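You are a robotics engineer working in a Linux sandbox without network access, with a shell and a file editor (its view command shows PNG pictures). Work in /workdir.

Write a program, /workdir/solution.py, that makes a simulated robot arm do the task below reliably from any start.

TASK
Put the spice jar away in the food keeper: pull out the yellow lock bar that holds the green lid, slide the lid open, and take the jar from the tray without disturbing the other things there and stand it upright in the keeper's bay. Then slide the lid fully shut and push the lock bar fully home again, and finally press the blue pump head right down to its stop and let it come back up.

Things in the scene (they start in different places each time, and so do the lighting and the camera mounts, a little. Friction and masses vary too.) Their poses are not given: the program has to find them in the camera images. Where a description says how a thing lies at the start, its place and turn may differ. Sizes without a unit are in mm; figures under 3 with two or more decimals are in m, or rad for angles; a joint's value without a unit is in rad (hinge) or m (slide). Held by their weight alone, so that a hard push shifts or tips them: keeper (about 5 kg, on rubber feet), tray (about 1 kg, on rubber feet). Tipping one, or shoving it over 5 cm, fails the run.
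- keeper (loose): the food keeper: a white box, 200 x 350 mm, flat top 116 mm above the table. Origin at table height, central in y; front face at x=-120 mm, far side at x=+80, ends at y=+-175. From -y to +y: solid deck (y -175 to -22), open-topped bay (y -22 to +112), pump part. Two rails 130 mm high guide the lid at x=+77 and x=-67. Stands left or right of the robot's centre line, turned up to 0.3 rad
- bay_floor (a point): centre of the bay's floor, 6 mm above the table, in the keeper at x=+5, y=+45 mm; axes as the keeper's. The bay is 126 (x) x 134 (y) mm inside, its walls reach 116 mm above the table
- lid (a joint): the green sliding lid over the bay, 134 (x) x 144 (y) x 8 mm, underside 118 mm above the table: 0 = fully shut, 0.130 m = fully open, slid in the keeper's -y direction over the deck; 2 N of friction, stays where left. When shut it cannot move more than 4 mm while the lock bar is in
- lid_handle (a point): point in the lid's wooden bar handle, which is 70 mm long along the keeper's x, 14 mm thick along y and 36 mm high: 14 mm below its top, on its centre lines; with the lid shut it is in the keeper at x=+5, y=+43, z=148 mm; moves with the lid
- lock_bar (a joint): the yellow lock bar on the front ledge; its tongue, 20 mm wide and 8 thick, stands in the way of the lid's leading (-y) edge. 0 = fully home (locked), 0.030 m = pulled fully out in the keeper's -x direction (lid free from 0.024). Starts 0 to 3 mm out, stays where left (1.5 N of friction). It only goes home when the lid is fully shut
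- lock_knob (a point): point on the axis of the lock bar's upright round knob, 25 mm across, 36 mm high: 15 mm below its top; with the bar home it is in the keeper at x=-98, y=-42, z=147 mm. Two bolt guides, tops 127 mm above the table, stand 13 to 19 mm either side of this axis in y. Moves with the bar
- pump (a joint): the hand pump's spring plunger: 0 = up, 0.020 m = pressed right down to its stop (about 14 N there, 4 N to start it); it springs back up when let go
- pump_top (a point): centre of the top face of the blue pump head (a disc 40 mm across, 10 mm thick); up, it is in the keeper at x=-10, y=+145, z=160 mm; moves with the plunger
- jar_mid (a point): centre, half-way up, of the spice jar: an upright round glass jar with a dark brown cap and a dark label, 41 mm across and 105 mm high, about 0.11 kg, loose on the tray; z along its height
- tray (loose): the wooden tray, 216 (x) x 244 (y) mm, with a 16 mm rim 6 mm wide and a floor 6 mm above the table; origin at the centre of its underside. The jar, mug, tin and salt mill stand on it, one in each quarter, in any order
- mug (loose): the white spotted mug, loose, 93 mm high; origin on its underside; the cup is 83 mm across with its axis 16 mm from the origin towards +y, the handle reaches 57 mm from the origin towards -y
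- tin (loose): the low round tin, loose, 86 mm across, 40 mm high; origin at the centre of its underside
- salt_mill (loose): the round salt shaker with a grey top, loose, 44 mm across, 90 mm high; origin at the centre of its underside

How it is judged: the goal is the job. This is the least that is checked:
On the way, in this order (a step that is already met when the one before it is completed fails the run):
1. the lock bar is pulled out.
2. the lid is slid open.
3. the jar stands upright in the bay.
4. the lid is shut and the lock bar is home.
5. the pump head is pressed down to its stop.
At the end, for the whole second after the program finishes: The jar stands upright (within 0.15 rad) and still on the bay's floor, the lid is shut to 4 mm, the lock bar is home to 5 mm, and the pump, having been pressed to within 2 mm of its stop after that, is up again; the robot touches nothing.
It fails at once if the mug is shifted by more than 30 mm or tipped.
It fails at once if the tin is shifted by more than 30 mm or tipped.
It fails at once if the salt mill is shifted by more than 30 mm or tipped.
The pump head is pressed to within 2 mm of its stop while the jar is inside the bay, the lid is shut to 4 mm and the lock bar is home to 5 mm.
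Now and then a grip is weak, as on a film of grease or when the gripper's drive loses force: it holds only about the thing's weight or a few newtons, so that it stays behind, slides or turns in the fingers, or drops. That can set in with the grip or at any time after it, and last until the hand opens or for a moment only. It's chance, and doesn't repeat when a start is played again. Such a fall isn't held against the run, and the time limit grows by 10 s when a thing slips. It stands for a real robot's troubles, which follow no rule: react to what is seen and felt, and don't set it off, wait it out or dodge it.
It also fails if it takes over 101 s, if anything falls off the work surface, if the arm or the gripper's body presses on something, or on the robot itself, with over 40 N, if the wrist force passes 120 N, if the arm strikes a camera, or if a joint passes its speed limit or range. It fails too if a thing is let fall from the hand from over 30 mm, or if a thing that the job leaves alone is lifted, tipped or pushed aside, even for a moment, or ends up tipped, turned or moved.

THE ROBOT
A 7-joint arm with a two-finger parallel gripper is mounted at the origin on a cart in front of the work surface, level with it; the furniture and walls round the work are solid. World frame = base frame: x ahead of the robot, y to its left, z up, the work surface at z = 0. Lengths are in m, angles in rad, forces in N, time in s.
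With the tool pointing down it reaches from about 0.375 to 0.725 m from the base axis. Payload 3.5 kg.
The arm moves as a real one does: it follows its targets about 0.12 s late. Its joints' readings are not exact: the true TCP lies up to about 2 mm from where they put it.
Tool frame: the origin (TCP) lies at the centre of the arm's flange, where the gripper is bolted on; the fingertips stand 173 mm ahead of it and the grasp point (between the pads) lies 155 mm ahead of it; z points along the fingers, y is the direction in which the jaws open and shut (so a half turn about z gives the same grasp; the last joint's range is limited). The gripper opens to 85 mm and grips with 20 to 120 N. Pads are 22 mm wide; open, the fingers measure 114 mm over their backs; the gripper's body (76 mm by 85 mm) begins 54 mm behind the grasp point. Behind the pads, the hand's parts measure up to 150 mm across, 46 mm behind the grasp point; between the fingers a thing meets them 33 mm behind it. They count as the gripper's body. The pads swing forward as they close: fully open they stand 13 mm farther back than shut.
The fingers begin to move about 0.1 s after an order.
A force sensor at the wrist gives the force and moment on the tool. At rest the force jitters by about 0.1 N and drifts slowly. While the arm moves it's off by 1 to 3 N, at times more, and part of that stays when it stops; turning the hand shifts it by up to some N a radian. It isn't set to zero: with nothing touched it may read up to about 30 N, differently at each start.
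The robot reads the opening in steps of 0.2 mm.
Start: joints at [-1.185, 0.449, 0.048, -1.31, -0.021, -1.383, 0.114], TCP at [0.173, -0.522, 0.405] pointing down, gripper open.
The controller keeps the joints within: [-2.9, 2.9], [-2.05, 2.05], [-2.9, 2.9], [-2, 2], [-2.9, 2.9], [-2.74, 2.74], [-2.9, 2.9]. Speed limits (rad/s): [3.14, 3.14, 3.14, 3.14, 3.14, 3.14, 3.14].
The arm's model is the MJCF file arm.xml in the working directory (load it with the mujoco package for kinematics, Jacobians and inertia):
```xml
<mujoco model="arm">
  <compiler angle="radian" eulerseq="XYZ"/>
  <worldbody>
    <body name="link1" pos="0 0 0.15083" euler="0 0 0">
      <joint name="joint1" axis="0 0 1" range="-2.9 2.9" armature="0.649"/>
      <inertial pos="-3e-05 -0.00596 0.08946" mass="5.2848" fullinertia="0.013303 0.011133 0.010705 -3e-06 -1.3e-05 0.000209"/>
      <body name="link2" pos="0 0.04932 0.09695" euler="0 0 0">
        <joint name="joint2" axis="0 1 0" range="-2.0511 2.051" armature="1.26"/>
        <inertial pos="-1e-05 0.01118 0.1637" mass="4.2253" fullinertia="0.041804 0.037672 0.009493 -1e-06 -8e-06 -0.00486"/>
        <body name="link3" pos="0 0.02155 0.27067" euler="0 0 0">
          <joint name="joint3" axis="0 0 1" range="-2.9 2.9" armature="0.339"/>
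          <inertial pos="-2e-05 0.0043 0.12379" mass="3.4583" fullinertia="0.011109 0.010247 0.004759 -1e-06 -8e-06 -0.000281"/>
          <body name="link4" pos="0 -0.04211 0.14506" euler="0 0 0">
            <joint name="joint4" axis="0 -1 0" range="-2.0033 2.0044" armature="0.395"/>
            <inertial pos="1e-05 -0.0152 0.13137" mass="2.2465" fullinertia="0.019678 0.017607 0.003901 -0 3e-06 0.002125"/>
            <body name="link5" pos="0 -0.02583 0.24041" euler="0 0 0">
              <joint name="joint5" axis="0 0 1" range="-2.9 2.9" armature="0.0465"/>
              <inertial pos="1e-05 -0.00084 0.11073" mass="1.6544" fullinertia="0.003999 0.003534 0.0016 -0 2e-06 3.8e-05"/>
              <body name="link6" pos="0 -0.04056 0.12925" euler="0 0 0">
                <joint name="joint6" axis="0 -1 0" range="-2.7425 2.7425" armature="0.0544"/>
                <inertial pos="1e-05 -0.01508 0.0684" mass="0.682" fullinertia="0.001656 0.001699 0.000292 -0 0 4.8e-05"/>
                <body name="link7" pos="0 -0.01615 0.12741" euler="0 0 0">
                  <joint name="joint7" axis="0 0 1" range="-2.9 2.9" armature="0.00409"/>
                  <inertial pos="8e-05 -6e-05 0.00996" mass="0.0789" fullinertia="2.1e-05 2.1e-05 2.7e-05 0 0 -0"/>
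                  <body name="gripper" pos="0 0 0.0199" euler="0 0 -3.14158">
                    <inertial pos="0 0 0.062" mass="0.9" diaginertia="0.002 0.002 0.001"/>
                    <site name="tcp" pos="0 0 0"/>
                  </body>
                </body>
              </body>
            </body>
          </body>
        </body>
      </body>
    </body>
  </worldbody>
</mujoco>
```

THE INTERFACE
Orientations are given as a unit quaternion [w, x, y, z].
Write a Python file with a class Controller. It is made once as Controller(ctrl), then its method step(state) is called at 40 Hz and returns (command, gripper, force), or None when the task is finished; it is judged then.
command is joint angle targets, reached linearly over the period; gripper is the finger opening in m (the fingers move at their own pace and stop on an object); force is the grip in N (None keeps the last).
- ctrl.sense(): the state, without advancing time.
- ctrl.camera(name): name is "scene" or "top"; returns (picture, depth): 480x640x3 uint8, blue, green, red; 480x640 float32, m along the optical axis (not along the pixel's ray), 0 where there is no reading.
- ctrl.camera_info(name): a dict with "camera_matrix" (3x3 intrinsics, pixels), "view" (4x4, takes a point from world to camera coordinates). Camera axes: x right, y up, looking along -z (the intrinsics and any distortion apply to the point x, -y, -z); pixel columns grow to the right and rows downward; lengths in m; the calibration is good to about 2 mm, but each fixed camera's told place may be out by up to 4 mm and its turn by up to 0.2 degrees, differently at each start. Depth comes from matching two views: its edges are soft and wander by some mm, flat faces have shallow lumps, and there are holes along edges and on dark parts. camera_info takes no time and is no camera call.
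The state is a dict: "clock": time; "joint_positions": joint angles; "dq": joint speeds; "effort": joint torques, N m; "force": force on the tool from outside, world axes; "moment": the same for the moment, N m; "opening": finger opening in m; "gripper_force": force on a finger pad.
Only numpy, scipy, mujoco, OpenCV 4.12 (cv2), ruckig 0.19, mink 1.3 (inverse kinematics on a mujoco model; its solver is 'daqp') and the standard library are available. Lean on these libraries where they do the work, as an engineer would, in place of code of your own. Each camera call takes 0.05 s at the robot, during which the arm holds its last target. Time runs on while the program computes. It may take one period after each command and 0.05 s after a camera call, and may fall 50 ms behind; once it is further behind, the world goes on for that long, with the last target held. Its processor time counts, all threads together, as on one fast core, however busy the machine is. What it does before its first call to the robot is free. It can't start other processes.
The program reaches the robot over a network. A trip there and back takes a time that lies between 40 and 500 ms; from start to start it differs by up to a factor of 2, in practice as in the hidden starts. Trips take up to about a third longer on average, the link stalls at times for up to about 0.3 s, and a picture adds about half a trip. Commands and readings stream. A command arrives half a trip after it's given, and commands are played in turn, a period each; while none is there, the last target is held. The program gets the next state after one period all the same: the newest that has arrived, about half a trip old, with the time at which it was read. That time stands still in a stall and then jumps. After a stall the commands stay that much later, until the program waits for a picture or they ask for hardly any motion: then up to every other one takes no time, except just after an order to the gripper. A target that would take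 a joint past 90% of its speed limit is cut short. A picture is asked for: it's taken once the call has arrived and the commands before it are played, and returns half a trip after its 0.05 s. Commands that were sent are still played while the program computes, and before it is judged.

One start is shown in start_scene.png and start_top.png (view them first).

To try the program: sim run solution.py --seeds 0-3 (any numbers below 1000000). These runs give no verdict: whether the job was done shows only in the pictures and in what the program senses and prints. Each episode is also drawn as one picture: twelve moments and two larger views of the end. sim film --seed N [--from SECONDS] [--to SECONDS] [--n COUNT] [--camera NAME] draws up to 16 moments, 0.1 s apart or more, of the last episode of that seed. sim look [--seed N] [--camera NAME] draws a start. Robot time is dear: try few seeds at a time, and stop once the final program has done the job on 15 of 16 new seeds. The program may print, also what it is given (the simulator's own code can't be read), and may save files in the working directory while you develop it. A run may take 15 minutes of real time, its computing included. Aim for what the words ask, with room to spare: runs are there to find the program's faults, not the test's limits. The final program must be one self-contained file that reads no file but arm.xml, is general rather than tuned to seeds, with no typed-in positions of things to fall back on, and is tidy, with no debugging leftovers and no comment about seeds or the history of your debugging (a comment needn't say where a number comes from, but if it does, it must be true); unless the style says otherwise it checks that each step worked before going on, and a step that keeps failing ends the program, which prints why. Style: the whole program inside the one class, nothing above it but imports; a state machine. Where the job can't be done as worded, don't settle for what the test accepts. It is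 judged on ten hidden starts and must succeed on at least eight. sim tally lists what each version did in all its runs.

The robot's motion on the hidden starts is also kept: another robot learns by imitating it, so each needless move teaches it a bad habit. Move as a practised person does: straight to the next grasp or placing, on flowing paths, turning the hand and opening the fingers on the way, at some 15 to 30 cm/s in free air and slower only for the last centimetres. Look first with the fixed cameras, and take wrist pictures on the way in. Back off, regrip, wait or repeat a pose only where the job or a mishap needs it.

View /workdir/start_scene.png

View /workdir/start_top.png

```bash
cd /workdir; ls -la; cat arm.xml | head -5; sim --help; sim run --help; nproc; python --version
```

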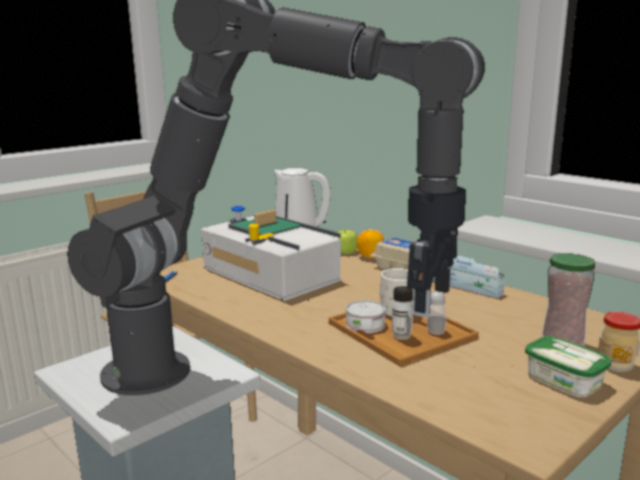

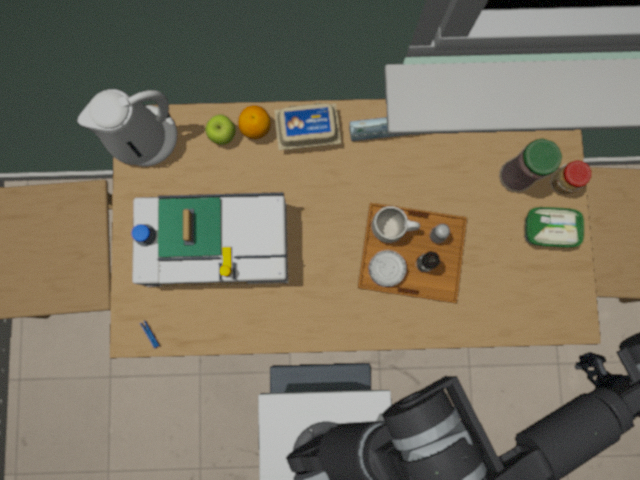

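```text
total 808
drwxr-xr-x  3 agent agent   4096 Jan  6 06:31 .
drwxr-xr-x 23 root  root    4096 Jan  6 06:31 ..
-rw-r--r--  1 agent agent   2417 Jan  1  1970 arm.xml
drwxr-xr-x  2 agent agent   4096 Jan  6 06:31 pics
-rw-r--r--  1 agent agent 337389 Jan  1  1970 start_scene.png
-rw-r--r--  1 agent agent 469206 Jan  1  1970 start_top.png
<mujoco model="arm">
  <compiler angle="radian" eulerseq="XYZ"/>
  <worldbody>
    <body name="link1" pos="0 0 0.15083" euler="0 0 0">
      <joint name="joint1" axis="0 0 1" range="-2.9 2.9" armature="0.649"/>
usage: sim [-h] {run,look,film,tally} ...

positional arguments:
  {run,look,film,tally}

options:
  -h, --help            show this help message and exit
usage: sim run [-h] [--seeds SEEDS] [--film] program

positional arguments:
  program

options:
  -h, --help     show this help message and exit
  --seeds SEEDS
  --film
4
Python 3.13.15
```

```bash
cd /workdir; sim look --help; sim film --help; sim tally --help; for s in 1 2 3; do sim look --seed $s; done; ls pics
```

```text
usage: sim look [-h] [--seed SEED] [--camera CAMERA]

options:
  -h, --help       show this help message and exit
  --seed SEED
  --camera CAMERA
usage: sim film [-h] [--seed SEED] [--from START] [--to STOP] [--n N]
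                [--camera CAMERA]

options:
  -h, --help       show this help message and exit
  --seed SEED
  --from START
  --to STOP
  --n N
  --camera CAMERA
usage: sim tally [-h] [program]

positional arguments:
  program

options:
  -h, --help  show this help message and exit
picture: /workdir/pics/look_1.png
picture: /workdir/pics/look_2.png
picture: /workdir/pics/look_3.png
look_1.png
look_2.png
look_3.png
```

View /workdir/pics/look_1.png

View /workdir/pics/look_2.png

View /workdir/pics/look_3.png

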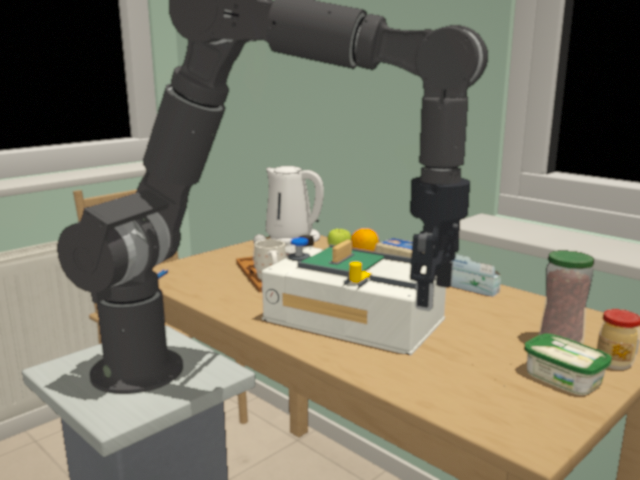

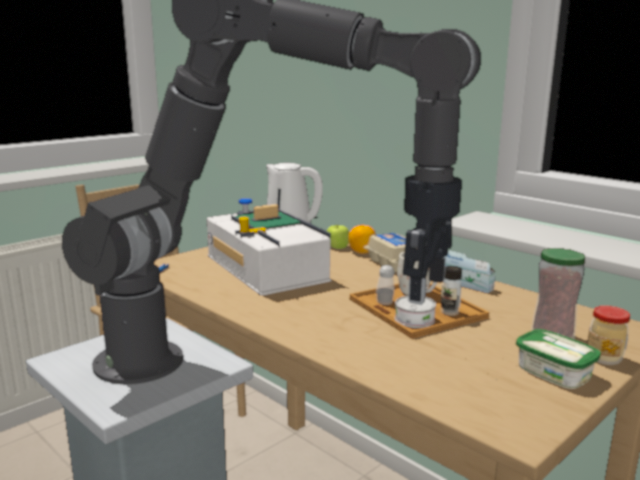

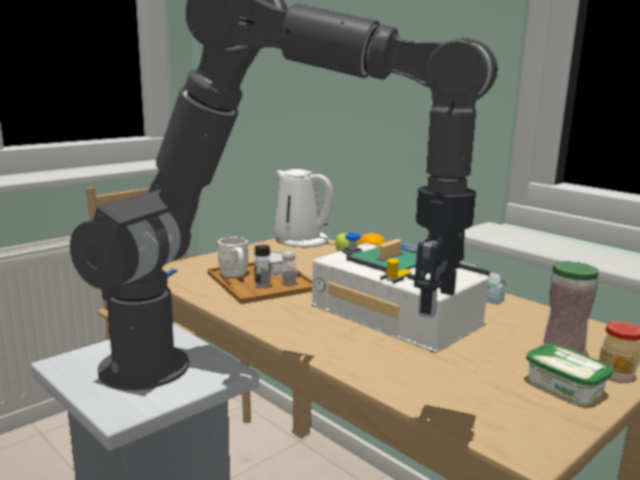

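```bash
cd /workdir; mkdir -p data dev; cat > dev/cap.py <<'E'
import numpy as np, pickle, os, time
class Controller:
    def __init__(s, ctrl):
        s.c=ctrl
        d={}
        d['s0']=ctrl.sense()
        for n in ('top','scene'):
            d[n]=ctrl.camera(n); d[n+'_info']=ctrl.camera_info(n)
            print(n, ctrl.sense()['clock'])
        d['top2']=ctrl.camera('top')
        k=len(os.listdir('/workdir/data'))
        pickle.dump(d,open('/workdir/data/c_%d.pkl'%time.time_ns(),'wb'))
        print(d['s0'], d['top_info'], d['scene_info'])
    def step(s,st):
        return None
E
time sim run dev/cap.py --seeds 0-1; ls data
```

```text
seed 0: ran (1.94 s)
  peaks (forces smoothed over 0.04 s; joint_speed as a share of its limit): {'wrist_N': 0.01, 'joint_speed': 0.0}
  printed:
    top 0.1583
    scene 0.3667
    {'clock': 0.0, 'joint_positions': array([-1.18607805,  0.44893955,  0.05048489, -1.3123767 , -0.02113536,
           -1.38277459,  0.11437377]), 'dq': array([-0.00191888, -0.00091305, -0.00181041,  0.00041071,  0.00053446,
            0.00330472,  0.00047867]), 'effort': array([-3.78002705e-03, -4.02830402e+01, -2.22442646e+00,  1.40385616e+01,
           -1.55357399e+00,  4.25982683e-03,  7.14670458e-03]), 'force': array([  3.09374149,   5.99449636, -10.04386378]), 'moment': array([ 0.19830032, -0.01000226,  0.05292727]), 'gripper_force': 0.0, 'opening': 0.08531000000000001} {'camera_matrix': array([[585.19001266,   0.        , 313.13230745],
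           [  0.        , 585.19001266, 240.32193622],
           [  0.        ,   0.        ,   1.        ]]), 'view': array([[ 0.00405537, -0.99998933,  0.00221098,  0.03296301],
           [ 0.98997907,  0.00432685,  0.14114786, -0.51947279],
           [-0.14115592,  0.00161642,  0.98998606, -1.35823382],
           [ 0.        ,  0.        ,  0.        ,  1.        ]])} {'camera_matrix': array([[618.93322446,   0.        , 321.99202562],
           [  0.        , 618.93322446, 250.16134665],
           [  0.        ,   0.        ,   1.        ]]), 'view': array([[ 0.70217842, -0.71138354, -0.02964672, -0.33369334],
           [ 0.23032633,  0.18755207,  0.95486858, -0.22320313],
           [-0.67371748, -0.67731653,  0.29554538, -1.16508418],
           [ 0.        ,  0.        ,  0.        ,  1.        ]])}
seed 1: ran (2.09 s)
  peaks (forces smoothed over 0.04 s; joint_speed as a share of its limit): {'wrist_N': 0.01, 'joint_speed': 0.0}
  printed:
    top 0.1833
    scene 0.4417
    {'clock': 0.0, 'joint_positions': array([-1.18607254,  0.4489446 ,  0.05047721, -1.31238218, -0.02113381,
           -1.38276002,  0.11436288]), 'dq': array([-0.00163078, -0.00018137,  0.00194844,  0.00211511,  0.00078177,
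            0.00180924,  0.00104311]), 'effort': array([-3.25669191e-03, -4.02791461e+01, -2.22255442e+00,  1.40431971e+01,
           -1.55010517e+00,  5.75543807e-03,  7.08573328e-03]), 'force': array([ 0.90603082, -5.68027309, -2.58901647]), 'moment': array([ 0.01824103, -0.0124558 ,  0.01493083]), 'gripper_force': 0.0, 'opening': 0.08531000000000001} {'camera_matrix': array([[585.19001266,   0.        , 313.13230745],
           [  0.        , 585.19001266, 240.32193622],
           [  0.        ,   0.        ,   1.        ]]), 'view': array([[-0.01926596, -0.99979813,  0.00570248,  0.02414097],
           [ 0.99299477, -0.01846921,  0.1167059 , -0.48704402],
           [-0.11657702,  0.00791098,  0.99315015, -1.36765134],
           [ 0.        ,  0.        ,  0.        ,  1.        ]])} {'camera_matrix': array([[618.93322446,   0.        , 321.99202562],
           [  0.        , 618.93322446, 250.16134665],
           [  0.        ,   0.        ,   1.        ]]), 'view': array([[ 0.70493265, -0.70926753, -0.00308873, -0.3429273 ],
           [ 0.21285767,  0.20739868,  0.95481799, -0.22368127],
           [-0.6765808 , -0.67373983,  0.29717513, -1.14289796],
           [ 0.        ,  0.        ,  0.        ,  1.        ]])}
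2 run
c_1799217158449978622.pkl
c_1799217160745480597.pkl

real	0m19.047s
user	0m0.069s
sys	0m0.028s
```

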